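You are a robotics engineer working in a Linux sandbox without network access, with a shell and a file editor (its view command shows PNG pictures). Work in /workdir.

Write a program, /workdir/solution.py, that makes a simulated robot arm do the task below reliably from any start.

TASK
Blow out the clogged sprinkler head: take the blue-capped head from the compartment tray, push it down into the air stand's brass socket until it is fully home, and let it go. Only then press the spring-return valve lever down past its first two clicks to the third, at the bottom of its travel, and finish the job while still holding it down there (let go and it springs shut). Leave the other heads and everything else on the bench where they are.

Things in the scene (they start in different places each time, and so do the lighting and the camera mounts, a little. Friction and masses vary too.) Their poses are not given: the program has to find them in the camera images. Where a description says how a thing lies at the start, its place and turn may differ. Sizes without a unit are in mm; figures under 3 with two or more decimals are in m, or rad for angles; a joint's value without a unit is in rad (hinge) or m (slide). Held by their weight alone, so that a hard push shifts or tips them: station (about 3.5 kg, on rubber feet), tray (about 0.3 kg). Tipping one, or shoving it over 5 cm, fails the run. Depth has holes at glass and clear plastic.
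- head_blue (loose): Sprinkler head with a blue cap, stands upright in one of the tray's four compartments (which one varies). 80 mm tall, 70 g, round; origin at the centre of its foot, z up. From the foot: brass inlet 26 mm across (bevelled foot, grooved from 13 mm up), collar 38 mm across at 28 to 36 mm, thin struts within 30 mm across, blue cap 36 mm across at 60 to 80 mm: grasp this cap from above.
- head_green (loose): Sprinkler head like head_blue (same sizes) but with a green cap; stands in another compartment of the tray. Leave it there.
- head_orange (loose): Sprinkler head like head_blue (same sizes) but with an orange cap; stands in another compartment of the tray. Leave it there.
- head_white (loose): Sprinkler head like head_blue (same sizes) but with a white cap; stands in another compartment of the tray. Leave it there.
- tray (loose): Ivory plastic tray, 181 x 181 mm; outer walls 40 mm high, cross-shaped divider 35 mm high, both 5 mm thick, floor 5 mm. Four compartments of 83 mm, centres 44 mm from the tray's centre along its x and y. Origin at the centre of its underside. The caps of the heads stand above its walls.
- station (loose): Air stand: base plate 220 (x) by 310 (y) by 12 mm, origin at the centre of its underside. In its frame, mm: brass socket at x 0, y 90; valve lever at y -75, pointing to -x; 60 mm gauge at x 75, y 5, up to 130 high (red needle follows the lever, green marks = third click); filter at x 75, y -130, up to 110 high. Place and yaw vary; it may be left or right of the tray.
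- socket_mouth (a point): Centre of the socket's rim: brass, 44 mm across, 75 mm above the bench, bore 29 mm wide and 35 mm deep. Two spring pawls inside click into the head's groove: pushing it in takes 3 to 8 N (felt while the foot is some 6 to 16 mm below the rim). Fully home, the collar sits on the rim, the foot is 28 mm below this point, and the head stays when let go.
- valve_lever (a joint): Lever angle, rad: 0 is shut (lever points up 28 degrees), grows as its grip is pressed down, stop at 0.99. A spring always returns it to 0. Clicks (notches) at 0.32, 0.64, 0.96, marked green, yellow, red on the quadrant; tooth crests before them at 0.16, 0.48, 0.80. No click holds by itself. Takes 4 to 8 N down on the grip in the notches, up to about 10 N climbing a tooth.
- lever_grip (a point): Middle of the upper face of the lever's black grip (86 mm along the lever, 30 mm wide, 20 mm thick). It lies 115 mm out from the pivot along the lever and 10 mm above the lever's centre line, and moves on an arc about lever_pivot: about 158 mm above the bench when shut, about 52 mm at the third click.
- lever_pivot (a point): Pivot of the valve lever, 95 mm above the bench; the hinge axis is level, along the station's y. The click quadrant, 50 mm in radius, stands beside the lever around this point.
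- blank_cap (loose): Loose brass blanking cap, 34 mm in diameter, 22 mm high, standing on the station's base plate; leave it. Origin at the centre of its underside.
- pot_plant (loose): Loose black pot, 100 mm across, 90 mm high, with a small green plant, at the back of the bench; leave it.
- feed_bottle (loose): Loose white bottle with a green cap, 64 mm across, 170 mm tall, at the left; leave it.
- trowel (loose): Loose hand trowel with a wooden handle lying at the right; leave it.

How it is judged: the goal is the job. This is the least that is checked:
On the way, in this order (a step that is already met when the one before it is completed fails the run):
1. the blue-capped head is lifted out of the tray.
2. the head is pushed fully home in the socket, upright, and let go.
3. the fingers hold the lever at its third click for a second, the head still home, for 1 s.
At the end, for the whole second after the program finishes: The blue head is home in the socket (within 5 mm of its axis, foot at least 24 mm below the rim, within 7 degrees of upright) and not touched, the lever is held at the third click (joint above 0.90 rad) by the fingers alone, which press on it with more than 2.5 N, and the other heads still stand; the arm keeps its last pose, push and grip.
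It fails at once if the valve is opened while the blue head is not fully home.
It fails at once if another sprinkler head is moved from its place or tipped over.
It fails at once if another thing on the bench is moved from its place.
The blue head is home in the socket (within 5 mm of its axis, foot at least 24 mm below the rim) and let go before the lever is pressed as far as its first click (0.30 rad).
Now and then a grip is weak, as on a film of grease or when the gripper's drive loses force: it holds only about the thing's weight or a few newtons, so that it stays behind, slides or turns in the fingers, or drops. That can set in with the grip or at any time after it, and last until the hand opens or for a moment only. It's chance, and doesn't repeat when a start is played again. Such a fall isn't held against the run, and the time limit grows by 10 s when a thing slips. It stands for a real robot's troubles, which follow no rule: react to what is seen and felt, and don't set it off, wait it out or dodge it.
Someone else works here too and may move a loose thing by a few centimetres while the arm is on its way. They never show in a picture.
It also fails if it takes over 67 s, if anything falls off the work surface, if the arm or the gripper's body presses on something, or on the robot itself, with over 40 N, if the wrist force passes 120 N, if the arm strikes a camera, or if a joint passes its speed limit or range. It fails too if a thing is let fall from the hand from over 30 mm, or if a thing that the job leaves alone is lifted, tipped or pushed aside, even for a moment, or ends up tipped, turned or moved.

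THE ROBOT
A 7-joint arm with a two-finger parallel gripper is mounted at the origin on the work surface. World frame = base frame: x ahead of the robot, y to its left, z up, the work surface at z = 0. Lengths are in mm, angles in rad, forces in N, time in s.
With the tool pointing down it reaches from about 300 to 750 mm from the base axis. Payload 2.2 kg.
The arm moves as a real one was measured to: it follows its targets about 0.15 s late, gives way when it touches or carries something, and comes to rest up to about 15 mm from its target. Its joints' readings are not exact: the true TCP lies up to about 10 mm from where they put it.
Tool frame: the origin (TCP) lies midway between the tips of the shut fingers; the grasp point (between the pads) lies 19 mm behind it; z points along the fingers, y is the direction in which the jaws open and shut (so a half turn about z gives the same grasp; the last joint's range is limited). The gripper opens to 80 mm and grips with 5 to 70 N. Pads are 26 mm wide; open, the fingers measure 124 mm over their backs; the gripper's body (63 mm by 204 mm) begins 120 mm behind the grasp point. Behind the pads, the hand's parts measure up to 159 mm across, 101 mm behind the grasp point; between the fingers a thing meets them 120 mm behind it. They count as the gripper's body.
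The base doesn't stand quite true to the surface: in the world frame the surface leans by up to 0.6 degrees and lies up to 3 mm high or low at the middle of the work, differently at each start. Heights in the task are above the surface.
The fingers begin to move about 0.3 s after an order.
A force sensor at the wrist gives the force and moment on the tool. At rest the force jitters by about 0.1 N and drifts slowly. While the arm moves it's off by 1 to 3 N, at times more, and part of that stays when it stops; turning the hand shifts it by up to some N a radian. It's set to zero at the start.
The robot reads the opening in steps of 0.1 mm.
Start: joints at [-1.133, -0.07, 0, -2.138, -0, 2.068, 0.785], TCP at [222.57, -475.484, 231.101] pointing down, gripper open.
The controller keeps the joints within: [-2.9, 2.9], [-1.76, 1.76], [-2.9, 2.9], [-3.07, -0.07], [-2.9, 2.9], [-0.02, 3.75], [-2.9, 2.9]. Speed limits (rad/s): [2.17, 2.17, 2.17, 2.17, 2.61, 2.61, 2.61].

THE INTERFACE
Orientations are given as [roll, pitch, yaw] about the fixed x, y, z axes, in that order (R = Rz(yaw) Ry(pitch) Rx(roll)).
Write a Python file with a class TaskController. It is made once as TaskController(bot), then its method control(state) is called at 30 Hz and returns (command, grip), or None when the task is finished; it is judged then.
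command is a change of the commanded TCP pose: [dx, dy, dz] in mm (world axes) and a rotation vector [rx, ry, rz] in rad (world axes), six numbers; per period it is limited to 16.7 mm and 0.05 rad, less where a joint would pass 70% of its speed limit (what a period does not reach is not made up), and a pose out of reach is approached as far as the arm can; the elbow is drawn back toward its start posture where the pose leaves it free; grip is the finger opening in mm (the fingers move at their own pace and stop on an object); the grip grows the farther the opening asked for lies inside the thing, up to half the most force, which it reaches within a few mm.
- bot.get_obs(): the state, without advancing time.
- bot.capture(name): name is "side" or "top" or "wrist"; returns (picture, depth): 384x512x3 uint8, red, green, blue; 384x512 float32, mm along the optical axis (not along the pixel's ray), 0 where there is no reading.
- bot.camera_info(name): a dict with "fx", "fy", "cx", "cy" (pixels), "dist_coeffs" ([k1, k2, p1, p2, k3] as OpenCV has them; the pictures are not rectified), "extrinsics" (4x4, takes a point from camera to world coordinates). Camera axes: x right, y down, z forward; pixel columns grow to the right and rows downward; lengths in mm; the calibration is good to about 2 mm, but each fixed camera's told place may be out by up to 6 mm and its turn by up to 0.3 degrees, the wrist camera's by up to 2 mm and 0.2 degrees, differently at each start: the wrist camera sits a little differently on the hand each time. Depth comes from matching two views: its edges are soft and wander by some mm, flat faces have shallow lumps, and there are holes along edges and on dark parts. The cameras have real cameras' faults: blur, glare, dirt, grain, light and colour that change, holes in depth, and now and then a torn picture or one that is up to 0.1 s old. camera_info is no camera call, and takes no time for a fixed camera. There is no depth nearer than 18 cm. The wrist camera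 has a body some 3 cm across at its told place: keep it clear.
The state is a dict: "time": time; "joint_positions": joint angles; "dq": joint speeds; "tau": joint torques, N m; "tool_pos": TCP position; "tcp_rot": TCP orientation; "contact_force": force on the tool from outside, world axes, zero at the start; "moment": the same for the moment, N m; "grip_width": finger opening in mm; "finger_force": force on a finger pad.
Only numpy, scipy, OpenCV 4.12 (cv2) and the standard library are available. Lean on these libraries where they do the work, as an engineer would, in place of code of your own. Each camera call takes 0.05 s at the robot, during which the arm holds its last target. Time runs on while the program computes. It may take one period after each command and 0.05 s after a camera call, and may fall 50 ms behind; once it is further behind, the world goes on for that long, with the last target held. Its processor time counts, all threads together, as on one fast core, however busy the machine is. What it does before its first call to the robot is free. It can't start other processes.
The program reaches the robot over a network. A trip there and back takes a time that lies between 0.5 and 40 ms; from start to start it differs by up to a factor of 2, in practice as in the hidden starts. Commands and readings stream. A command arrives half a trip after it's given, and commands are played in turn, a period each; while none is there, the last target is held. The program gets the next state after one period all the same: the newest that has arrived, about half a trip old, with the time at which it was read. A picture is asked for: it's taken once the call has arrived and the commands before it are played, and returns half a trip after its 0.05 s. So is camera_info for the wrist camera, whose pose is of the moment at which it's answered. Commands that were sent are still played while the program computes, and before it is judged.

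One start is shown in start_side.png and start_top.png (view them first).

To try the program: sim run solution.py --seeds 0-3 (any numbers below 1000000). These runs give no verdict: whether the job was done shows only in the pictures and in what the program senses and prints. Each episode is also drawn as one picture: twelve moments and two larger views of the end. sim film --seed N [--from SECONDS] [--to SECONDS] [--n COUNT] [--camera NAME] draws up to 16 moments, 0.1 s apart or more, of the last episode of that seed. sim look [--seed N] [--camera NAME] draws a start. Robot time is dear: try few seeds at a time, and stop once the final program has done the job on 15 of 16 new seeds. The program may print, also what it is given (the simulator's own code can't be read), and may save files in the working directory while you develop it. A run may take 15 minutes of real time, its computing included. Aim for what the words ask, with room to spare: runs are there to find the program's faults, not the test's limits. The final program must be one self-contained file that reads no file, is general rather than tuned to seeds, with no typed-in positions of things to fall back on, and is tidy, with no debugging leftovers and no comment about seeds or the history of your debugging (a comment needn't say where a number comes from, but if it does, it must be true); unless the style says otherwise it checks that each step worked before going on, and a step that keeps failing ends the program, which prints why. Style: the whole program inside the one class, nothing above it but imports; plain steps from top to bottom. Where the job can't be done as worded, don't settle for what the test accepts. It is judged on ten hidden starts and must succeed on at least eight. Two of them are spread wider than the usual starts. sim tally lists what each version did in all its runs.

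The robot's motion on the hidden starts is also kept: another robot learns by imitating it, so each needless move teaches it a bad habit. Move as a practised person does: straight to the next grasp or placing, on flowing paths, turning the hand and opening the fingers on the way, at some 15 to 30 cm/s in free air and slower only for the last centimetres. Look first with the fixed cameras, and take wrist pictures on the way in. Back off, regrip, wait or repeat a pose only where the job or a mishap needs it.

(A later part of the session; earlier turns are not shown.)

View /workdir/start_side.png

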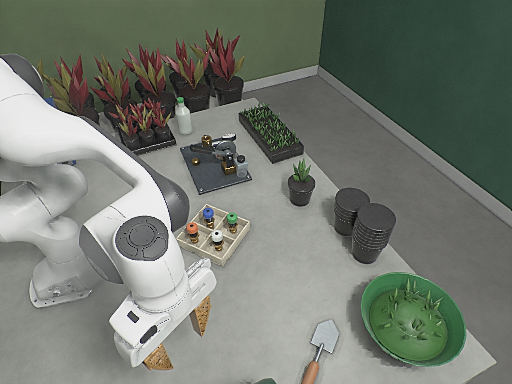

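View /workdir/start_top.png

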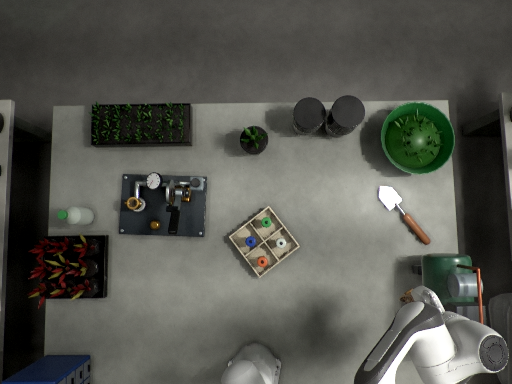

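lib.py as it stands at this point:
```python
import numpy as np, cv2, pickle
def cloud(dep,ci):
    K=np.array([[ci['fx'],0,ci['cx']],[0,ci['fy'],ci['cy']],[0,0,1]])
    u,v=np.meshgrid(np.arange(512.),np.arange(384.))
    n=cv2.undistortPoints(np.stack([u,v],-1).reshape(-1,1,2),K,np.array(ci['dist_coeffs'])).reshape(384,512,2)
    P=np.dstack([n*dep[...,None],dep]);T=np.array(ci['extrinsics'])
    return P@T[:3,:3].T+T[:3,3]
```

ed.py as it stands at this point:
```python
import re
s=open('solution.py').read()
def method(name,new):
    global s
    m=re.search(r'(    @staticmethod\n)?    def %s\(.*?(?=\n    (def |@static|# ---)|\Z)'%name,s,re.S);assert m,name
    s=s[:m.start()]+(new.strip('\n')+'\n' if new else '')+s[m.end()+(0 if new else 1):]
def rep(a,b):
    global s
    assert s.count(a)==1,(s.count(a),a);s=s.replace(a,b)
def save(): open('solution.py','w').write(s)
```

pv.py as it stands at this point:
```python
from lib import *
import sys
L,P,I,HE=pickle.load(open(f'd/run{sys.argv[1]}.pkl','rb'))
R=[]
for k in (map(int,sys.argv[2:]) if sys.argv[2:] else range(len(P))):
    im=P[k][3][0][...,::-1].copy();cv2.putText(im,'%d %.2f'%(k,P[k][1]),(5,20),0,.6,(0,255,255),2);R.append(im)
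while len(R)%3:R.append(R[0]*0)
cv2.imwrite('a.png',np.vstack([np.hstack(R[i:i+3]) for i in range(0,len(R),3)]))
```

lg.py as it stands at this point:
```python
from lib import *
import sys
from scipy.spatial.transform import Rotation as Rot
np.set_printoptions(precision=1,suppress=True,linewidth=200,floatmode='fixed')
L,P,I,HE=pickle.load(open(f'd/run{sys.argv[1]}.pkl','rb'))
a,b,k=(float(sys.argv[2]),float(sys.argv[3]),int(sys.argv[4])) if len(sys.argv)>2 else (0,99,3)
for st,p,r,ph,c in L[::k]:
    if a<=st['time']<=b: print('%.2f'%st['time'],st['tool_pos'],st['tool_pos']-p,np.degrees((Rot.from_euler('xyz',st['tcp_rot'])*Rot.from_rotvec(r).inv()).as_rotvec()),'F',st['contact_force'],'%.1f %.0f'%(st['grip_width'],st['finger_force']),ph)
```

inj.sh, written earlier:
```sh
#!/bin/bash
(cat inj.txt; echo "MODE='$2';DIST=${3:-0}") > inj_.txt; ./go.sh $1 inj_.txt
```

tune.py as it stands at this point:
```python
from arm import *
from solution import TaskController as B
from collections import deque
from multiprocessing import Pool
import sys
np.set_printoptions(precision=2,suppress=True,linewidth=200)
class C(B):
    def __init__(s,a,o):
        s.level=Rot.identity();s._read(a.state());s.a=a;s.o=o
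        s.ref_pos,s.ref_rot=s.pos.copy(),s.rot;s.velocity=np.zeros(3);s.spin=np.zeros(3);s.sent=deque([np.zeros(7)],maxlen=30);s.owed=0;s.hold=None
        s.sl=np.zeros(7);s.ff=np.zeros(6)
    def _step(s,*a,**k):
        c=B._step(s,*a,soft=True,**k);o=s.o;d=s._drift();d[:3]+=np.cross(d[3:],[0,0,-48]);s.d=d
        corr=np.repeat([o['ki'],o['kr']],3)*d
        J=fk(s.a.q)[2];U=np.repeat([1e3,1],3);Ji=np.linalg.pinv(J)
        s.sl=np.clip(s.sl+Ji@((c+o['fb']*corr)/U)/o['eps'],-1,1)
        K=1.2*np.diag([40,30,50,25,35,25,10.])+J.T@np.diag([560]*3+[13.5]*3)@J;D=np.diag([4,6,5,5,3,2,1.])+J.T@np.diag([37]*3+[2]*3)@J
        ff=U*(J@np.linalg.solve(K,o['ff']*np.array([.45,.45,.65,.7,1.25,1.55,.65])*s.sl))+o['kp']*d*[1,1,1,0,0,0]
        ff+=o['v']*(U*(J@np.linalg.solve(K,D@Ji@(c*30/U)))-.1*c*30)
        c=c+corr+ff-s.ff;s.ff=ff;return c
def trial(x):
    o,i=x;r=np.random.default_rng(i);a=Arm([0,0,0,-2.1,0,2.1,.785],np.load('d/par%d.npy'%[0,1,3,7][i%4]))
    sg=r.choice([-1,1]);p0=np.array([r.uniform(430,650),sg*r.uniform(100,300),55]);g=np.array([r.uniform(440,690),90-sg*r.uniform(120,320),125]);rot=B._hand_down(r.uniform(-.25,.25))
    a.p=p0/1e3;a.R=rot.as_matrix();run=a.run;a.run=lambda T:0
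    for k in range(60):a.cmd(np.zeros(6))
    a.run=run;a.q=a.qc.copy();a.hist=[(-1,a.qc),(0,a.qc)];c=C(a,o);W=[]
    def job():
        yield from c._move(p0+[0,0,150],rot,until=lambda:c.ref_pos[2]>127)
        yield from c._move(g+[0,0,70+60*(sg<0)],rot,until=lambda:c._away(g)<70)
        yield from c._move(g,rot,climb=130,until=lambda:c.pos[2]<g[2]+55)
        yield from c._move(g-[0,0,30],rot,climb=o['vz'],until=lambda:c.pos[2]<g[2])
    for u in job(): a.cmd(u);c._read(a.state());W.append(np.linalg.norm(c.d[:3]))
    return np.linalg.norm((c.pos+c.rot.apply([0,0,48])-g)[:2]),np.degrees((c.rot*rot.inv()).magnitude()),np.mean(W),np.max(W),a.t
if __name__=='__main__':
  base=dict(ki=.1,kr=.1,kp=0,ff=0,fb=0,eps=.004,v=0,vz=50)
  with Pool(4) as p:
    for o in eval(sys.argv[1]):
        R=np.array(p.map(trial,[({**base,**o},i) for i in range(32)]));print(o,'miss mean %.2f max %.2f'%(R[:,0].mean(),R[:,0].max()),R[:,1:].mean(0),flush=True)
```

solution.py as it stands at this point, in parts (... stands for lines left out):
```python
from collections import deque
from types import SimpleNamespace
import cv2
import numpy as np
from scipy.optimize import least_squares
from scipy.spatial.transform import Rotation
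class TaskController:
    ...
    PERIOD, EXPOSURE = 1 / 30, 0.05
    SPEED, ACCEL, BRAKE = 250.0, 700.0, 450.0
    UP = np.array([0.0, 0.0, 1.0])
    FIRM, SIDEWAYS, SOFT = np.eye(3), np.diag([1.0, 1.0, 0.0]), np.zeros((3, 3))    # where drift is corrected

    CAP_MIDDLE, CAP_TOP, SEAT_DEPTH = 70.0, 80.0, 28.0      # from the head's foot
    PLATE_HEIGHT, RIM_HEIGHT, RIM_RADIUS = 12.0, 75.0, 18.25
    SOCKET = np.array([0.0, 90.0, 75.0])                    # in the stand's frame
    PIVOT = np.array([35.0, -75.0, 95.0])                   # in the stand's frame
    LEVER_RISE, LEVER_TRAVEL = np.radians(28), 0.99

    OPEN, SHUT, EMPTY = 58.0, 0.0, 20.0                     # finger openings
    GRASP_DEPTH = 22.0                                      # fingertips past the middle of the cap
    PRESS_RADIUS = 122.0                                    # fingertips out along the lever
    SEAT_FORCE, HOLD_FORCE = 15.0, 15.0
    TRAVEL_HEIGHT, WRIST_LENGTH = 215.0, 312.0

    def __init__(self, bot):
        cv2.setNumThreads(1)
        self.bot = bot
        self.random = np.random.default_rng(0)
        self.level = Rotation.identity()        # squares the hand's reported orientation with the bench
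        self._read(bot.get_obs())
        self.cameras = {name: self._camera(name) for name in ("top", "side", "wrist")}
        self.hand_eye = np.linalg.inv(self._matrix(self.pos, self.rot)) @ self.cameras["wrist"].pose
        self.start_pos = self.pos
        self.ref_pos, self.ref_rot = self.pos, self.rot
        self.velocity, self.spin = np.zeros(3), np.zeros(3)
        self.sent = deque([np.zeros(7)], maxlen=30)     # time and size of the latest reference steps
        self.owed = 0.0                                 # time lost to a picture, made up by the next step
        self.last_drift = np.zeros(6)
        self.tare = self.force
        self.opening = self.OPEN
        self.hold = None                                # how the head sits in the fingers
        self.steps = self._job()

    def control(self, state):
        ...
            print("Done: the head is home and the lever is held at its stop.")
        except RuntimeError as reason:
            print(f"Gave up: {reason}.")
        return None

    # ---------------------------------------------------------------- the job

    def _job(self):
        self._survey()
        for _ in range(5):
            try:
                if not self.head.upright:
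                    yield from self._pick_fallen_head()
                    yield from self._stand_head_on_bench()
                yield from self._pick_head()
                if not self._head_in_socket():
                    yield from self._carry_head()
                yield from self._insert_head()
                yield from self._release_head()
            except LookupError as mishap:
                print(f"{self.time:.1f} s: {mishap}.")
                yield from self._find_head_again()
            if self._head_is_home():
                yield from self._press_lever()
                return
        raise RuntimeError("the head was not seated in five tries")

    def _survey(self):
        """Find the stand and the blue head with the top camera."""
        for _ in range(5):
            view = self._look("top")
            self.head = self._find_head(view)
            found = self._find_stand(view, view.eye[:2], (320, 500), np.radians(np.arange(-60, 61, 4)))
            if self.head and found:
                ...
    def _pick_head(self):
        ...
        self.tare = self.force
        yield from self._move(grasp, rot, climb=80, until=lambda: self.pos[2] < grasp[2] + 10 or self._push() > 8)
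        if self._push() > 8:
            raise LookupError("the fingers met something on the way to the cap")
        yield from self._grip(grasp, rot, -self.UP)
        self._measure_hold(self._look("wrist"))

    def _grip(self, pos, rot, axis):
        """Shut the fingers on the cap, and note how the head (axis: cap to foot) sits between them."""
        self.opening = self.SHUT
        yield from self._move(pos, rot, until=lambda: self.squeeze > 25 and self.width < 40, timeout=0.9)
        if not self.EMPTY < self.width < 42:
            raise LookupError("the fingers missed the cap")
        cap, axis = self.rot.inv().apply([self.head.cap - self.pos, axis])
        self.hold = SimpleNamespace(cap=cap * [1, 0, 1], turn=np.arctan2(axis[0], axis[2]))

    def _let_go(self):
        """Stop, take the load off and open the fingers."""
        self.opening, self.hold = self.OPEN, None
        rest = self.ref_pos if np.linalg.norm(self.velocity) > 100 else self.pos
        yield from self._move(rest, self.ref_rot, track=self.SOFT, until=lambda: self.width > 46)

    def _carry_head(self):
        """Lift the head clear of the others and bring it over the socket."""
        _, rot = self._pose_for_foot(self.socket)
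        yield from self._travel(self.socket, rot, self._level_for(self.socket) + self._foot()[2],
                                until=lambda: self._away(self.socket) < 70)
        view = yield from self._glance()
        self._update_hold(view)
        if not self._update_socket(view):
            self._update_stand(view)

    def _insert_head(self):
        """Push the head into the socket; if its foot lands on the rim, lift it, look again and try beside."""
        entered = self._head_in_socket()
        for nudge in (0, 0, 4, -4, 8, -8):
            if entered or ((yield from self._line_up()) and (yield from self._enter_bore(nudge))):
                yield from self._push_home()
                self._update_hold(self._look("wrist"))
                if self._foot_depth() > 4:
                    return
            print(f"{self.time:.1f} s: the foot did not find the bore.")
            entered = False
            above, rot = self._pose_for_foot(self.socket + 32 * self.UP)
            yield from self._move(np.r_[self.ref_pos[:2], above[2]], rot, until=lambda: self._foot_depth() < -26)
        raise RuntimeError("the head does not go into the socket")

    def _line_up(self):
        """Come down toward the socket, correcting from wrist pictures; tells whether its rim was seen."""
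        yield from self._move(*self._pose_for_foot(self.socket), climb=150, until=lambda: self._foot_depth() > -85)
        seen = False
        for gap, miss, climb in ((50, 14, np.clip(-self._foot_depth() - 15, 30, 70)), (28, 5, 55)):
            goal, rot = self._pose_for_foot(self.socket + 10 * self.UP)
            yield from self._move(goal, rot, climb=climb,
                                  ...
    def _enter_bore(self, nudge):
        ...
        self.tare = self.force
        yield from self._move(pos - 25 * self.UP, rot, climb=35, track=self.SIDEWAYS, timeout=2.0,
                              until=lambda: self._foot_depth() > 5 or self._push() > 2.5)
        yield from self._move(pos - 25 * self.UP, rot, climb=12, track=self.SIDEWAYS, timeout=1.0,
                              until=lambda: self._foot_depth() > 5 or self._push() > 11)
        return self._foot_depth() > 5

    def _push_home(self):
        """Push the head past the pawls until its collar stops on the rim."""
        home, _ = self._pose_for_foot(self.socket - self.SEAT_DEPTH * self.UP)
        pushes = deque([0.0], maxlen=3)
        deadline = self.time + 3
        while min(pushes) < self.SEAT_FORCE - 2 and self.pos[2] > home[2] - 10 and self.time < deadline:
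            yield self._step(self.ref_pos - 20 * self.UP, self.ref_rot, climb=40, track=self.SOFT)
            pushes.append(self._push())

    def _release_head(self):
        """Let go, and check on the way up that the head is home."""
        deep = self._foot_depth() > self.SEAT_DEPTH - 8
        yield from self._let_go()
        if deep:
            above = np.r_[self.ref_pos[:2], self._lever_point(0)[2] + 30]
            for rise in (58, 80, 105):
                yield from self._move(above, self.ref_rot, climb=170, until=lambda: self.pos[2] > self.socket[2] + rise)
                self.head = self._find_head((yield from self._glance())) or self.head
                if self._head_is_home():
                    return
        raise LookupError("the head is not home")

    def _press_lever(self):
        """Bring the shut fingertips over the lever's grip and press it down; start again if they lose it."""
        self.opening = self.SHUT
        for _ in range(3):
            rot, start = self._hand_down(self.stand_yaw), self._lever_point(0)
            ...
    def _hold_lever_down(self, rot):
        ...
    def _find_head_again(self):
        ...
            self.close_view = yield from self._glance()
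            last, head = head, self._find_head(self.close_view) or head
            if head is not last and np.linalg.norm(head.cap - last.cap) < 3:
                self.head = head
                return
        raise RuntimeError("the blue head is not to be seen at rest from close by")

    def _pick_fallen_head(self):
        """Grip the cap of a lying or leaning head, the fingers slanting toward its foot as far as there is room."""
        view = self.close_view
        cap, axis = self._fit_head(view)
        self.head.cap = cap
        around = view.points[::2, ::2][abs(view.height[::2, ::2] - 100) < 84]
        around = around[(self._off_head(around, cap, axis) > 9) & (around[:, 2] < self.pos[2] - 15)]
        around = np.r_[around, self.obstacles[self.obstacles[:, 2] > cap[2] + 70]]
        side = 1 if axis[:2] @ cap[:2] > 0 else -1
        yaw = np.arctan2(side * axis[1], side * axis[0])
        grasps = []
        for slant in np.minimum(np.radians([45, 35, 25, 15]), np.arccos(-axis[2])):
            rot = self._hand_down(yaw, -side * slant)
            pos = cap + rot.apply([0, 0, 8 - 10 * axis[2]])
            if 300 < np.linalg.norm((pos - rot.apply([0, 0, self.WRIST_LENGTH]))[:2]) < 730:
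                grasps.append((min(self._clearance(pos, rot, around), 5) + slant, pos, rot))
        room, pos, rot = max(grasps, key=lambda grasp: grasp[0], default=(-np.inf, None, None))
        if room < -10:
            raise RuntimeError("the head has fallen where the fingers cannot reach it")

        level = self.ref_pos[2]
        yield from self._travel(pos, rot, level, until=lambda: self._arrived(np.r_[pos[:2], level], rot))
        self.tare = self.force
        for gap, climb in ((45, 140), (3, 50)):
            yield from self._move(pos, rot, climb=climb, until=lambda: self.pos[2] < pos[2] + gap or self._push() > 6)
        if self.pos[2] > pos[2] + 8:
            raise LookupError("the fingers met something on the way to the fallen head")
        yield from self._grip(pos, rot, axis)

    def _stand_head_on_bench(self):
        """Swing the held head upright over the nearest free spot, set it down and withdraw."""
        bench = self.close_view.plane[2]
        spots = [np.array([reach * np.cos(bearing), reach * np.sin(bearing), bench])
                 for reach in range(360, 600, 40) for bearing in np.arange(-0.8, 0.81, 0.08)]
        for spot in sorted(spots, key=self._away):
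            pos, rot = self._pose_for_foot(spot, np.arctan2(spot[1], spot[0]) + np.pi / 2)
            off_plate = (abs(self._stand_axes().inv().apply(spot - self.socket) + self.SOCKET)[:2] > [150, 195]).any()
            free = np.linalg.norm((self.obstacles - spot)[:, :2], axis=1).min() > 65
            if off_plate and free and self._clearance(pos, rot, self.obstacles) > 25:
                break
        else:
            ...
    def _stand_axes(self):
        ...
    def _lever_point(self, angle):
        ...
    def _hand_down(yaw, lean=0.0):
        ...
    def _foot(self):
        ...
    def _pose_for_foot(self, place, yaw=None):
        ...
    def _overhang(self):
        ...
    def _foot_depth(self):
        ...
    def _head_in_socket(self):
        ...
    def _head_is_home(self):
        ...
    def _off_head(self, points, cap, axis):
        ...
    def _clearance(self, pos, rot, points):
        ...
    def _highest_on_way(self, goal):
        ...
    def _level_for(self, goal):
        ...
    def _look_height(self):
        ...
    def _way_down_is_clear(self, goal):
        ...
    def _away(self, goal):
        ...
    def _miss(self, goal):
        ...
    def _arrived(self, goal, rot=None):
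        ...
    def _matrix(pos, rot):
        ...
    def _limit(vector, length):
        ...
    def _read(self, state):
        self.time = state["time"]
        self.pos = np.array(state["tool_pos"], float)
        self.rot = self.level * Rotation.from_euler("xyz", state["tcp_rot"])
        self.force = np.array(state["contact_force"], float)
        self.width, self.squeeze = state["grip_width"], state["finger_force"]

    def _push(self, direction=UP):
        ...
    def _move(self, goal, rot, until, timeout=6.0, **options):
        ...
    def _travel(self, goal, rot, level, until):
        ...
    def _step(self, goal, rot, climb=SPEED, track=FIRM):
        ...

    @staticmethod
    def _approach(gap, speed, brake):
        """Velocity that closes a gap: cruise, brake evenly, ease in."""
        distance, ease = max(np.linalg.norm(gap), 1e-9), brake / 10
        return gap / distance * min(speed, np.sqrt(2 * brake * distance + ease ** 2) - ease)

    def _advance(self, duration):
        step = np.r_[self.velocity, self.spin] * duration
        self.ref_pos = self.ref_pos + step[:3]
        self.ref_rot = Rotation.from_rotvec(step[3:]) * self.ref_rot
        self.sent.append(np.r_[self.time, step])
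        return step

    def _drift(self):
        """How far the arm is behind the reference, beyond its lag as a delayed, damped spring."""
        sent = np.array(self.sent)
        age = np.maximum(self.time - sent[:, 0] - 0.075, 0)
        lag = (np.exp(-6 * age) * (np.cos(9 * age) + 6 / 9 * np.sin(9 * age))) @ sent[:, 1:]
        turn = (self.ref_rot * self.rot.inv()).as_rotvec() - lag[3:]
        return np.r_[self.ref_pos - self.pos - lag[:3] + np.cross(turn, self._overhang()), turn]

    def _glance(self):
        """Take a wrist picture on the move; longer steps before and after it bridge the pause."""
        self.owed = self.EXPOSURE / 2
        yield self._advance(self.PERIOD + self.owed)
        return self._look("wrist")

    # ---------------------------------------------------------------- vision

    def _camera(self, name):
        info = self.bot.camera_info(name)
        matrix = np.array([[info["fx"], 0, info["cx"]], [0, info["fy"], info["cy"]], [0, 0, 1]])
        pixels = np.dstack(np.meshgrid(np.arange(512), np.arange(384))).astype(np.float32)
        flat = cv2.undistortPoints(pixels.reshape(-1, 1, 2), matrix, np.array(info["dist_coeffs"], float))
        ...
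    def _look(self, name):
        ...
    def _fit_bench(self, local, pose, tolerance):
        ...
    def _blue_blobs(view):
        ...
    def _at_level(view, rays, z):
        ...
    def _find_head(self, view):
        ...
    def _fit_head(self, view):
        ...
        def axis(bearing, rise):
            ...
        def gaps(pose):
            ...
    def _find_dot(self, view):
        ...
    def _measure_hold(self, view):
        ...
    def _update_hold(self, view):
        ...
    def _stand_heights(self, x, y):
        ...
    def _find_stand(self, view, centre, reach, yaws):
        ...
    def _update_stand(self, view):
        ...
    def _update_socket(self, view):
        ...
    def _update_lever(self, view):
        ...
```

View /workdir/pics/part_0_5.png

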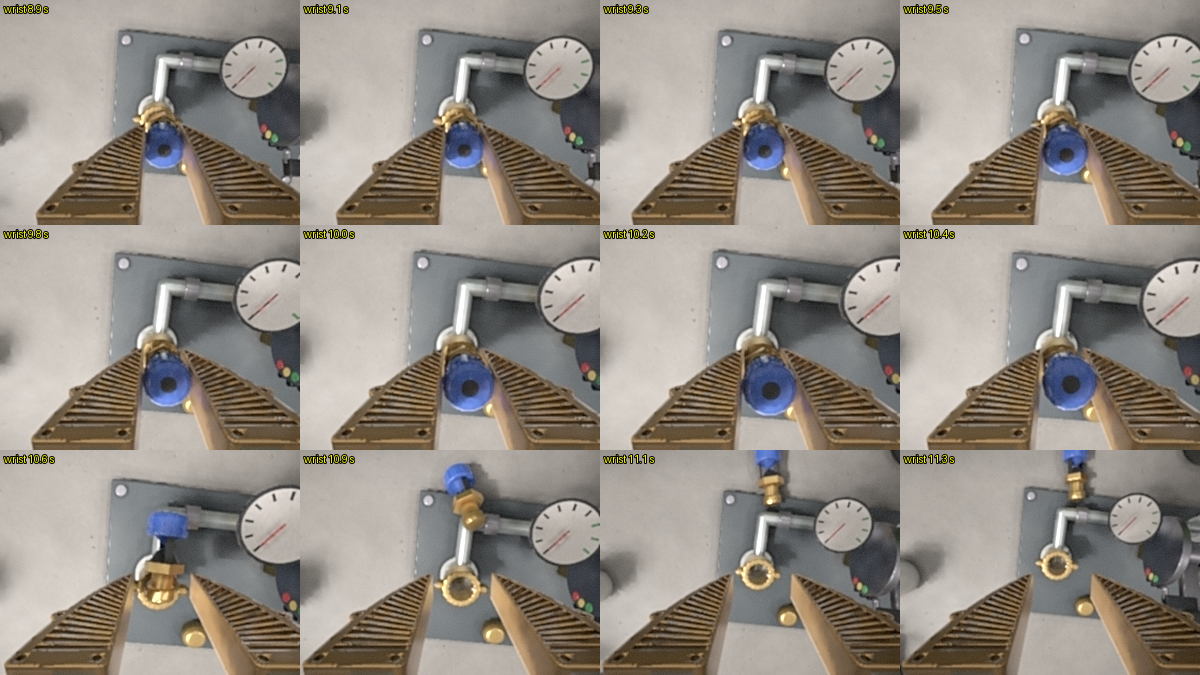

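```bash
cd /workdir; cat > rp.py <<'E'
from lib import *
from solution import TaskController as T
from scipy.spatial.transform import Rotation as Rot
np.set_printoptions(precision=1,suppress=True,linewidth=200)
class Bot:
    def __init__(s,f):
        s.L,s.P,s.I,s.HE=pickle.load(open(f,'rb'));s.st=s.L[0][0];s.c=T(s)
    def get_obs(s):return s.st
    def camera_info(s,n):return s.I[n]
    def capture(s,n):return s.raw
    def sel(s,k):
        n,t0,t1,s.raw,_,_=s.P[k];s.st=min(s.L,key=lambda l:abs(l[0]['time']-t0))[0];s.c._read(s.st);return n
    def view(s,k):return s.c._look(s.sel(k))
E
cat > v9.py <<'E'
from rp import *
for s in (3,8):
    b=Bot(f'd/fall{s}.pkl');c=b.c;b.sel(0);c._survey();v=b.view(-1);c.head=c._find_head(v);cap,axis=c._fit_head(v)
    d=np.nan_to_num(v.local[...,2]);sm=cv2.morphologyEx(d,cv2.MORPH_GRADIENT,np.ones((3,3)))<6
    for name,m in(('all',True),('smooth',sm),('top',None)):
        a=c.obstacles[c.obstacles[:,2]>cap[2]+70] if m is None else v.points[(abs(v.height-100)<84)&m]
        a=a[(c._off_head(a,cap,axis)>9)&((a[:,2]<c.pos[2]-15)|(m is None))]
        side=1 if axis[:2]@cap[:2]>0 else -1;yaw=np.arctan2(side*axis[1],side*axis[0])
        for sl in(45,30,15,0):
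            rot=c._hand_down(yaw,-side*np.radians(sl));pos=cap+rot.apply([0,0,8-10*axis[2]]);q=a[np.linalg.norm(a-pos,axis=1)<220][::3]
            e=[c._clearance(pos,rot,p[None]) for p in q] or [99];print(s,name,sl,round(min(e),1),q[np.argmin(e)]-cap if len(q) else '')
E
python3 v9.py
cat > t2.py <<'E'
from tune import *
def tr(x):
    o,i=x;r=np.random.default_rng(i);a=Arm([0,0,0,-2.1,0,2.1,.785],np.load('d/par%d.npy'%[0,1,3,7][i%4]))
    p0=np.array([r.uniform(430,650),r.uniform(-300,300),55]);rot=B._hand_down(0)
    a.p=(p0+[0,0,120])/1e3;a.R=rot.as_matrix();run=a.run;a.run=lambda T:0
    for k in range(60):a.cmd(np.zeros(6))
    a.run=run;a.q=a.qc.copy();a.hist=[(-1,a.qc),(0,a.qc)];c=C(a,o);W=[]
    for u in c._move(p0,rot,climb=90,until=lambda:False,timeout=2.1): a.cmd(u);c._read(a.state())
    p=c.pos
    for u in c._move(p0+[0,0,150],rot,climb=o['vz'],until=lambda:c.pos[2]>95): a.cmd(u);c._read(a.state());W.append(np.linalg.norm((c.pos-p)[:2]))
    return max(W),a.t-2.1
base=dict(ki=.1,kr=.03,kp=.4,ff=0,fb=0,eps=.004,v=0,vz=250)
with Pool(4) as p:
    for o in [{},dict(vz=150),dict(vz=100),dict(ff=.9),dict(ff=.9,vz=120),dict(v=1,vz=120),dict(ff=.9,v=1,vz=120)]:print(o,np.mean(p.map(tr,[({**base,**o},i) for i in range(12)]),0))
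E
sed -e 's/soft=True/track=B.SOFT/' -e 's/s.owed=0;/s.owed=0;s.last_drift=np.zeros(6);/' -i tune.py; python3 t2.py
```

```text
3 all 45 -85.0 [  6.8 123.2 114.8]
3 all 30 -48.5 [-32.2 117.9 115.1]
3 all 15 -22.6 [-42.6  24.9 108.8]
3 all 0 -11.4 [-56.2  23.3 112.1]
3 smooth 45 -85.1 [  9.1 123.3 115.3]
3 smooth 30 -47.6 [-29.8 118.9 115.2]
3 smooth 15 -13.3 [45.  23.  74.9]
3 smooth 0 7.3 [43.8 23.  74.2]
3 top 45 -85.3 [ 15.8 124.1 116.7]
3 top 30 -41.1 [-55.   95.9 126.7]
3 top 15 -18.6 [-77.2 102.6 136.4]
3 top 0 8.5 [50.  23.4 70.4]
8 all 45 -11.1 [-11.3  41.1  19.7]
8 all 30 -12.4 [-12.6  40.   26.6]
8 all 15 -12.4 [-16.6  37.1  28.2]
8 all 0 -11.9 [-19.4  34.7  27.2]
8 smooth 45 -9.4 [-9.8 46.3 26.3]
8 smooth 30 -12.0 [-13.9  39.7  28. ]
8 smooth 15 -12.4 [-16.6  37.1  28.2]
8 smooth 0 -12.0 [-20.7  34.4  28.5]
8 top 45 99 
8 top 30 99 
8 top 15 99 
8 top 0 99 
{} [6.26 0.57]
{'vz': 150} [5.98 0.6 ]
{'vz': 100} [4.98 0.7 ]
{'ff': 0.9} [2.19 0.53]
{'ff': 0.9, 'vz': 120} [1.51 0.6 ]
{'v': 1, 'vz': 120} [4.65 0.65]
{'ff': 0.9, 'v': 1, 'vz': 120} [1.4 0.6]
```

```bash
cd /workdir; cp solution.py d/v2.py; cat > e3.py <<'E'
from ed import *
rep("    OPEN, SHUT, EMPTY = 58.0, 0.0, 20.0                     # finger openings","    OPEN, NARROW, EMPTY, SHUT = 58.0, 48.0, 25.0, 0.0       # finger openings")
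rep('''    def __init__(self, bot):''','''    # The arm: links as (a, d, alpha) in m and quarter turns; stiffness and dry friction fitted to its motion, SI units.
    LINKS = ((0, 0.333, 0), (0, 0, -1), (0, 0.316, 1), (0.0825, 0, 1), (-0.0825, 0.384, -1), (0, 0, 1), (0.088, 0, 1))
    JOINT_STIFFNESS = np.diag([48.0, 36, 60, 30, 42, 30, 12])
    TOOL_STIFFNESS = np.diag([560.0, 560, 560, 13.5, 13.5, 13.5])
    JOINT_FRICTION = np.array([0.4, 0.4, 0.55, 0.6, 1.1, 1.35, 0.55])

    def __init__(self, bot):''')
rep('''        self.last_drift = np.zeros(6)
''','''        self.last_drift, self.last_lead = np.zeros(6), np.zeros(6)
        self.sliding = np.zeros(7)                      # which way each joint last moved, -1 to 1
''')
method('_job','''
    def _job(self):
        self._survey()
        for _ in range(6):
            try:
                if self.head.upright:
                    yield from self._pick_head()
                    yield from self._carry_head()
                    yield from self._insert_head()
                    yield from self._release_head()
                else:
                    yield from self._pick_fallen_head()
                    yield from self._set_head_down()
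                    yield from self._find_head_again()
            except LookupError as mishap:
                print(f"{self.time:.1f} s: {mishap}.")
                yield from self._find_head_again()
            if self._head_is_home():
                yield from self._press_lever()
                return
        raise RuntimeError("the head was not seated in six tries")
''')
method('_grip','''
    def _grip(self, pos, rot, axis):
        """Shut the fingers on the cap, and note how the head (axis: cap to foot) sits between them."""
        self.opening = self.SHUT
        yield from self._move(pos, rot, until=lambda: self.squeeze > 18 and self.width < 40, timeout=0.8)
        if self.width > self.EMPTY and self.squeeze < 10:
            yield from self._renew_grip()
        if not self.EMPTY < self.width < 42:
            raise LookupError("the fingers missed the cap")
        cap, axis = self.rot.inv().apply([self.head.cap - self.pos, axis])
        self.hold = SimpleNamespace(cap=cap * [1, 0, 1], turn=np.arctan2(axis[0], axis[2]))

    def _renew_grip(self):
        """Part the fingers from the head and shut them again, too briefly for it to topple."""
        print(f"{self.time:.1f} s: the grip is weak, gripping again.")
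        rest = self.pos
        for self.opening in [self.SHUT] * 2 + [self.NARROW] * 4 + [self.SHUT] * 14:
            yield self._step(rest, self.ref_rot, track=self.SOFT)
''')
method('_let_go','''
    def _let_go(self):
        """Come to a stop, take the load off and open the fingers."""
        self.opening, self.hold = self.OPEN, None
        speed = np.linalg.norm(self.velocity)
        rest = self.ref_pos + self.velocity * speed / (2 * self.BRAKE) if speed > 100 else self.pos
        yield from self._move(rest, self.ref_rot, track=self.SOFT, until=lambda: self.width > 46)
''')
method('_carry_head','''
    def _carry_head(self):
        """Lift the head clear of the others and bring it over the socket."""
        if self._head_in_socket():
            return
        _, rot = self._pose_for_foot(self.socket)
        level = self._level_for(self.socket) + self._foot()[2]
        yield from self._lift(level)
        yield from self._travel(self.socket, rot, level, until=lambda: self._away(self.socket) < 70)
        view = yield from self._glance()
        self._update_hold(view)
        if not self._update_socket(view):
            self._update_stand(view)

    def _lift(self, level):
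        """Rise straight until the fingertips are above where the cap was, so that a head left behind is not tipped."""
        clear = min(self.head.cap[2] + 14, level - 15)
        yield from self._move(np.r_[self.ref_pos[:2], level], self.ref_rot, climb=150, until=lambda: self.pos[2] > clear)
''')
method('_insert_head','''
    def _insert_head(self):
        """Push the head into the socket; if its foot lands on the rim, lift it, look again and try beside."""
        entered = self._head_in_socket()
        for nudge in (0, 0, 4, -4, 8, -8):
            entered = entered or ((yield from self._line_up()) and (yield from self._enter_bore(nudge)))
            if entered and (yield from self._push_home()):
                return
            print(f"{self.time:.1f} s: the head did not go in.")
            entered = False
            above, rot = self._pose_for_foot(self.socket + 32 * self.UP)
            yield from self._move(np.r_[self.ref_pos[:2], above[2]], rot, until=lambda: self._foot_depth() < -26)
            if self._foot()[2] < self.SEAT_DEPTH + 3:
                yield from self._set_head_down()
                raise LookupError("the head had slid too far up the fingers and was set down")
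        raise RuntimeError("the head does not go into the socket")
''')
method('_push_home','''
    def _push_home(self):
        """Push the head past the pawls; tells whether it is in far enough to stand when let go."""
        yield from self._push_down_to(self.SEAT_DEPTH - 7)
        expected = self._foot()[2]
        self._update_hold((yield from self._glance()))
        if self._foot_depth() < 3:
            return False
        if self._foot()[2] < expected - 7 and self._foot_depth() < 12:
            yield from self._renew_grip()
        yield from self._push_down_to(self.SEAT_DEPTH + 8)
        self._update_hold(self._look("wrist"))
        return self._foot_depth() > 15

    def _push_down_to(self, depth):
        """Push until the foot should be this deep, the head stops firmly, or the fingertips near the rim."""
        pushes, deadline = deque([0.0], maxlen=3), self.time + 3
        while (self._foot_depth() < depth and min(pushes) < self.SEAT_FORCE
               and self.pos[2] > self.socket[2] + 5 and self.time < deadline):
            yield self._step(self.ref_pos - 20 * self.UP, self.ref_rot, climb=40, track=self.SOFT)
            pushes.append(self._push())
''')
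rep("SEAT_FORCE, HOLD_FORCE = 15.0, 15.0","SEAT_FORCE, HOLD_FORCE = 13.0, 15.0")
method('_release_head','''
    def _release_head(self):
        """Let go, and check on the way up that the head is home."""
        yield from self._let_go()
        above = np.r_[self.ref_pos[:2], self._lever_point(0)[2] + 30]
        for rise in (58, 80, 105):
            yield from self._move(above, self.ref_rot, climb=170, until=lambda: self.pos[2] > self.socket[2] + rise)
            self.head = self._find_head((yield from self._glance())) or self.head
            if self._head_is_home():
                return
        raise LookupError("the head is not home")
''')
method('_pick_fallen_head','''
    def _pick_fallen_head(self):
        """Grip the cap of a lying or leaning head."""
        self.opening = self.NARROW
        self.head.cap, axis = self._fit_head(self.close_view)
        pos, rot = self._slanted_grasp(self.close_view, self.head.cap, axis)
        before = pos - rot.apply([0, 0, 40])
        above = np.r_[before[:2], self.ref_pos[2]]
        yield from self._move(above, rot, until=lambda: self._arrived(above, rot))
        yield from self._move(before, rot, climb=140, until=lambda: self._arrived(before))
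        self.tare = self.force
        for back in np.r_[np.linspace(40, 0, 24), np.zeros(6)]:
            yield self._step(pos - rot.apply([0, 0, back]), rot)
            if self._push() > 6 and np.linalg.norm(self.pos - pos) > 8:
                raise LookupError("the fingers met something on the way to the fallen head")
        yield from self._grip(pos, rot, axis)

    def _slanted_grasp(self, view, cap, axis):
        """Hand pose across a fallen head's cap, the fingers slanting toward its foot as far as there is room."""
        smooth = cv2.morphologyEx(np.nan_to_num(view.local[..., 2]), cv2.MORPH_GRADIENT, np.ones((3, 3))) < 6
        around = view.points[smooth & (view.points[..., 2] < self.pos[2] - 15)][::6]
        around = np.r_[around[self._off_head(around, cap, axis) > 7], self.obstacles[self.obstacles[:, 2] > cap[2] + 70]]
        side = 1 if axis[:2] @ cap[:2] > 0 else -1          # keeps the last joint in range
        yaw, tilt = np.arctan2(side * axis[1], side * axis[0]), np.arccos(-axis[2])
        grasps = []
        for slant in np.minimum(np.radians([45, 32, 20, 0]), tilt):
            for roll in np.radians([0, 15, -15, 30, -30]):
                rot = Rotation.from_rotvec(roll * axis) * self._hand_down(yaw, -side * slant)
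                pos = cap + rot.apply([0, 0, 10 - 4 * slant - 8 * axis[2]])
                room = self._clearance(pos, rot, around)
                if room > -6 and 300 < np.linalg.norm((pos - rot.apply([0, 0, self.WRIST_LENGTH]))[:2]) < 750:
                    grasps.append((min(room, 2) + 3 * slant - abs(roll), pos, rot))
        if not grasps:
            raise RuntimeError("the head has fallen where the fingers cannot reach it")
        return max(grasps, key=lambda grasp: grasp[0])[1:]
''')
method('_stand_head_on_bench','''
    def _set_head_down(self):
        """Stand the held head on the nearest free spot, or lay it there if the hand cannot lean that far."""
        lying = abs(self.hold.turn) > np.radians(76)
        lean = self.hold.turn - lying * np.sign(self.hold.turn) * np.pi / 2
        cap_level = self.socket[2] - self.RIM_HEIGHT + (18 if lying else self.CAP_MIDDLE)
        spots = [np.array([reach * np.cos(bearing), reach * np.sin(bearing), cap_level])
                 for reach in range(360, 600, 40) for bearing in np.arange(-0.9, 0.91, 0.075)]
        for spot in sorted(spots, key=self._away):
            bearing = np.arctan2(spot[1], spot[0])
            rot = self._hand_down(bearing + (np.pi / 2 if abs(self.hold.turn) > 0.3 else 0), lean)
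            pos = spot - rot.apply(self.hold.cap)
            off_plate = (abs(self._stand_axes().inv().apply(spot - self.socket) + self.SOCKET)[:2] > [180, 225]).any()
            free = np.linalg.norm((self.obstacles - spot)[:, :2], axis=1).min() > 85
            if off_plate and free and self._clearance(pos, rot, self.obstacles) > 25:
                break
        else:
            raise RuntimeError("there is no room to set the head down")

        level = max(self._level_for(spot), self.head.cap[2] + 30) + self.CAP_MIDDLE
        yield from self._lift(level)
        halfway = self._hand_down(bearing + 0.4)            # so that the hand turns the way the last joint allows
        yield from self._travel(pos, halfway, level, until=lambda: (rot * self.ref_rot.inv()).magnitude() < 2)
        yield from self._travel(pos, rot, level, until=lambda: self._arrived(np.r_[pos[:2], level], rot))
        yield from self._move(pos, rot, climb=130, until=lambda: self.pos[2] < pos[2] + 55)
        yield from self._move(pos, rot, climb=40, until=lambda: self.pos[2] < pos[2] + 18)
        self.tare = self.force
        yield from self._move(pos - 25 * self.UP, rot, climb=22, track=self.SIDEWAYS,
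                              until=lambda: self._push() > 3, timeout=2.5)
        yield from self._let_go()
        above = np.r_[spot[:2], self._look_height()]
        yield from self._move(np.r_[self.ref_pos[:2], above[2]], rot, climb=150, until=lambda: self.pos[2] > spot[2] + 35)
        rot = self._hand_down(self.stand_yaw)
        yield from self._move(above, rot, until=lambda: self._arrived(above, rot))
''')
rep('''        self.force = np.array(state["contact_force"], float)
''','''        self.joints = state["joint_positions"]
        self.force = np.array(state["contact_force"], float)
''')
method('_advance','''
    def _advance(self, duration):
        """Move the reference on at its present speed; returns the command that does so."""
        step = np.r_[self.velocity, self.spin] * duration
        self.ref_pos = self.ref_pos + step[:3]
        self.ref_rot = Rotation.from_rotvec(step[3:]) * self.ref_rot
        self.sent.append(np.r_[self.time, step])
        last_lead, self.last_lead = self.last_lead, self._friction_lead(step)
        return step + self.last_lead - last_lead

    def _friction_lead(self, step):
        """How far the target must lead the arm to overcome the dry friction in its joints."""
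        frame, columns = np.eye(4), []
        for (a, d, twist), angle in zip(self.LINKS, self.joints):
            turn = Rotation.from_euler("XZ", [twist * np.pi / 2, angle])
            frame = frame @ self._matrix(turn.apply([0, 0, d]) + [a, 0, 0], turn)
            columns.append(np.r_[np.cross(frame[:3, 2], self.pos / 1000 - frame[:3, 3]), frame[:3, 2]])
        jacobian, units = np.transpose(columns), np.repeat([1000, 1], 3)
        joint_step = np.linalg.pinv(jacobian) @ (step / units)
        self.sliding = np.clip(self.sliding + np.clip(joint_step / 0.004, -0.5, 0.5), -1, 1)
        stiffness = self.JOINT_STIFFNESS + jacobian.T @ self.TOOL_STIFFNESS @ jacobian
        return units * (jacobian @ np.linalg.solve(stiffness, self.JOINT_FRICTION * self.sliding))
''')
rep("""        self.owed = self.EXPOSURE / 2
""","""        self.owed = self.EXPOSURE / 2
""")
save()
E
python3 e3.py; python3 -c "import solution"; ./inj.sh 3 drop 480
```

```text
seed 3: ran (9.07 s, 0.27 s of it while the program computed)
  peaks (forces smoothed over 0.04 s; joint_speed as a share of its limit): {'wrist_N': 2.2, 'joint_speed': 0.21}
  printed:
    0.11 _find_head (([ 475.91, -311.88,   75.92]), 77.1, True)
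    0.11 _find_stand (True, 5.4, (([443.46, 404.14,  73.13]), 4))
    1.68 _find_head (([ 476.34, -315.82,   75.43]), 75.2, True)
    1.90 _find_head (([ 476.4 , -315.44,   75.62]), 75.0, True)
    2.15 _find_head (([ 476.95, -315.01,   75.79]), 75.1, True)
    3.37 _measure_hold ((cap=([  1.06,  -1.18, -23.1 ]), turn=(0.007883759495239622)), ([ -0.54,  -1.11, -23.05]))
    5.9 s: the head slipped out of the fingers.
    6.76 _find_head (([480.1 , 172.74,  38.04]), 36.2, False)
    7.67 _find_head (([481.02, 173.07,  37.91]), 36.3, False)
    7.67 _fit_head (([481.21, 174.45,  33.33]), ([-0.17, -0.93, -0.31]))
    Gave up: the head has fallen where the fingers cannot reach it.
    KEY 464.74 [433.92 168.67 185.03] [-0.57 -0.31 -0.24]
seed 3 drawn, picture: /workdir/pics/film_31_3.png
1 run
```

```bash
cd /workdir; python3 pv.py 3 -1; cp d/run3.pkl d/fall3b.pkl; python3 lg.py 3 2.0 4.6 4; ./inj.sh 3 drop 670
```

View /workdir/a.png

```text
2.07 [ 472.0 -316.6  114.6] [-4.4 -1.1 16.5] [ 0.2 -0.1 -0.3] F [-1.0 -0.1  0.1] 58.0 0 _pick_head:122/_glance:564
2.25 [ 476.5 -315.7   98.3] [-0.4 -0.7 12.9] [ 0.3 -0.2  0.8] F [ 0.1  0.3 -0.2] 58.0 0 _pick_head:131
2.38 [ 477.6 -316.6   91.2] [ 0.7 -1.6 16.5] [ 0.2 -0.3  0.9] F [-0.7  0.2  0.7] 58.0 0 _pick_head:131
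2.52 [ 478.0 -316.5   81.4] [ 1.1 -1.5 17.0] [ 0.2 -0.3  0.8] F [-0.7 -0.3  0.5] 58.0 0 _pick_head:131
2.65 [ 477.1 -315.3   68.6] [ 0.2 -0.3 10.9] [ 0.0 -0.3  0.7] F [ 0.3  0.5 -1.2] 58.0 0 _pick_head:131
2.78 [ 476.8 -315.5   59.0] [-0.1 -0.5  4.1] [-0.1 -0.4  0.6] F [-0.3 -0.3 -0.8] 58.0 0 _pick_head:134/_grip:140
2.92 [ 477.6 -316.6   55.9] [ 0.7 -1.6  1.9] [-0.3 -0.6  0.5] F [-0.3 -0.1 -0.6] 58.0 0 _pick_head:134/_grip:140
3.05 [ 478.1 -316.5   55.2] [ 1.1 -1.5  1.4] [-0.4 -0.6  0.5] F [-0.2 -0.2 -0.1] 56.8 0 _pick_head:134/_grip:140
3.18 [ 477.6 -315.7   53.6] [ 0.7 -0.7 -0.2] [-0.6 -0.7  0.4] F [-0.2  0.0 -0.3] 45.6 0 _pick_head:134/_grip:140
3.32 [ 477.2 -315.8   52.7] [ 0.3 -0.8 -1.9] [-0.7 -0.7  0.4] F [-0.5  0.3  1.1] 32.6 35 _carry_head:168/_lift:178
3.50 [ 477.5 -316.2   52.8] [  0.5  -1.2 -12.7] [-0.8 -0.7  0.4] F [-0.5 -0.0 -1.2] 32.6 35 _carry_head:168/_lift:178
3.63 [ 478.9 -318.2   57.7] [  2.0  -3.2 -27.4] [-1.0 -0.9  0.3] F [-0.1  0.1 -2.7] 32.6 35 _carry_head:168/_lift:178
3.77 [ 481.0 -321.1   76.1] [  4.1  -6.1 -29.1] [-0.8 -1.2 -0.1] F [ 0.3 -0.3 -0.7] 32.6 35 _carry_head:168/_lift:178
3.90 [ 480.4 -320.5   99.5] [  3.4  -5.5 -28.0] [-0.7 -1.3 -0.2] F [ 0.1 -0.2 -0.4] 32.6 35 _carry_head:169/_travel:506
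4.03 [ 477.2 -317.8  119.5] [  0.4  -7.3 -36.2] [-0.6 -1.5 -0.2] F [-0.1 -0.6 -1.2] 32.6 35 _carry_head:169/_travel:507
4.17 [ 476.3 -313.9  142.3] [  0.4 -19.9 -38.2] [-0.6 -1.5 -0.1] F [-0.3 -0.7 -2.1] 32.6 35 _carry_head:169/_travel:507
4.30 [ 478.9 -301.1  169.7] [  4.1 -33.3 -30.8] [-0.7 -1.5 -0.1] F [ 0.5 -1.2 -0.6] 32.6 35 _carry_head:169/_travel:507
4.43 [ 479.5 -277.5  194.5] [  6.1 -38.6 -22.5] [-0.6 -1.2  0.0] F [-0.3 -0.3  0.3] 32.6 35 _carry_head:169/_travel:507
4.57 [ 476.5 -250.2  212.2] [  4.5 -42.1 -17.4] [-0.5 -0.9  0.1] F [-0.2  0.3 -0.1] 32.6 35 _carry_head:169/_travel:507
seed 3: ran (36.91 s, 0.23 s of it while the program computed)
  peaks (forces smoothed over 0.04 s; joint_speed as a share of its limit): {'wrist_N': 20.55, 'joint_speed': 0.73}
  printed:
    0.10 _find_head (([ 475.93, -312.35,   73.86]), 74.9, True)
    0.10 _find_stand (True, 5.2, (([443.46, 404.14,  73.43]), 4))
    1.70 _find_head (([ 476.28, -315.8 ,   75.56]), 75.2, True)
    1.95 _find_head (([ 476.33, -315.4 ,   75.68]), 75.1, True)
    2.20 _find_head (([ 477.04, -315.04,   75.77]), 75.0, True)
    3.42 _measure_hold ((cap=([  0.5 ,  -1.09, -23.02]), turn=(0.007459964520414421)), ([ -0.64,  -1.17, -22.96]))
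    5.2 s: the head slipped out of the fingers.
    6.17 _find_head (([467.57, -70.19,  24.64]), 23.3, False)
    7.39 _find_head (([469.26, -69.37,  24.3 ]), 23.8, False)
    7.39 _fit_head (([468.32, -68.12,  18.35]), ([ 0.04, -1.  , -0.02]))
    21.68 _find_head (([ 344.95, -205.36,   68.89]), 70.0, True)
    22.29 _find_head (([ 344.56, -205.41,   69.16]), 70.0, True)
    23.54 _measure_hold ((cap=([  0.84,  -1.02, -22.71]), turn=(-0.0038357007618941077)), ([  0.06,  -0.24, -22.84]))
    26.63 _update_hold (([  0.84,  -0.42, -21.49]), -0.2, 0.95, '0.002 -0.2')
    26.63 _update_socket (True, ([452.04, 401.81,  77.05]), ([498.46, 239.65,  97.05]))
    27.62 _update_hold (([  0.84,  -0.42, -21.49]), -0.2, 0.95, '0.002 -0.2')
    27.62 _update_socket (True, ([452.45, 404.77,  77.47]), ([498.88, 242.61,  97.47]))
    28.00 _update_hold (([  0.84,  -0.42, -21.49]), -0.2, 0.95, '0.002 -0.2')
    28.00 _update_socket (True, ([452.26, 404.77,  77.57]), ([498.68, 242.62,  97.57]))
    29.35 _update_hold (([  0.84,  -0.58, -23.81]), -0.2, 0.95, '0.002 -0.2')
    29.71 _update_hold (([  0.84,  -0.58, -23.81]), -0.2, 0.95, '0.002 -0.2')
    30.79 _find_head (([452.08, 404.67, 120.36]), 117.3, True)
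    32.14 _update_lever (True, ([497.36, 243.25,  96.43]), ([384.61, 235.36,  51.37]))
    Done: the head is home and the lever is held at its stop.
    KEY 464.74 [379.5  236.12  39.77] [-11.96  -0.44  15.34]
seed 3 drawn, picture: /workdir/pics/film_32_3.png
1 run
```

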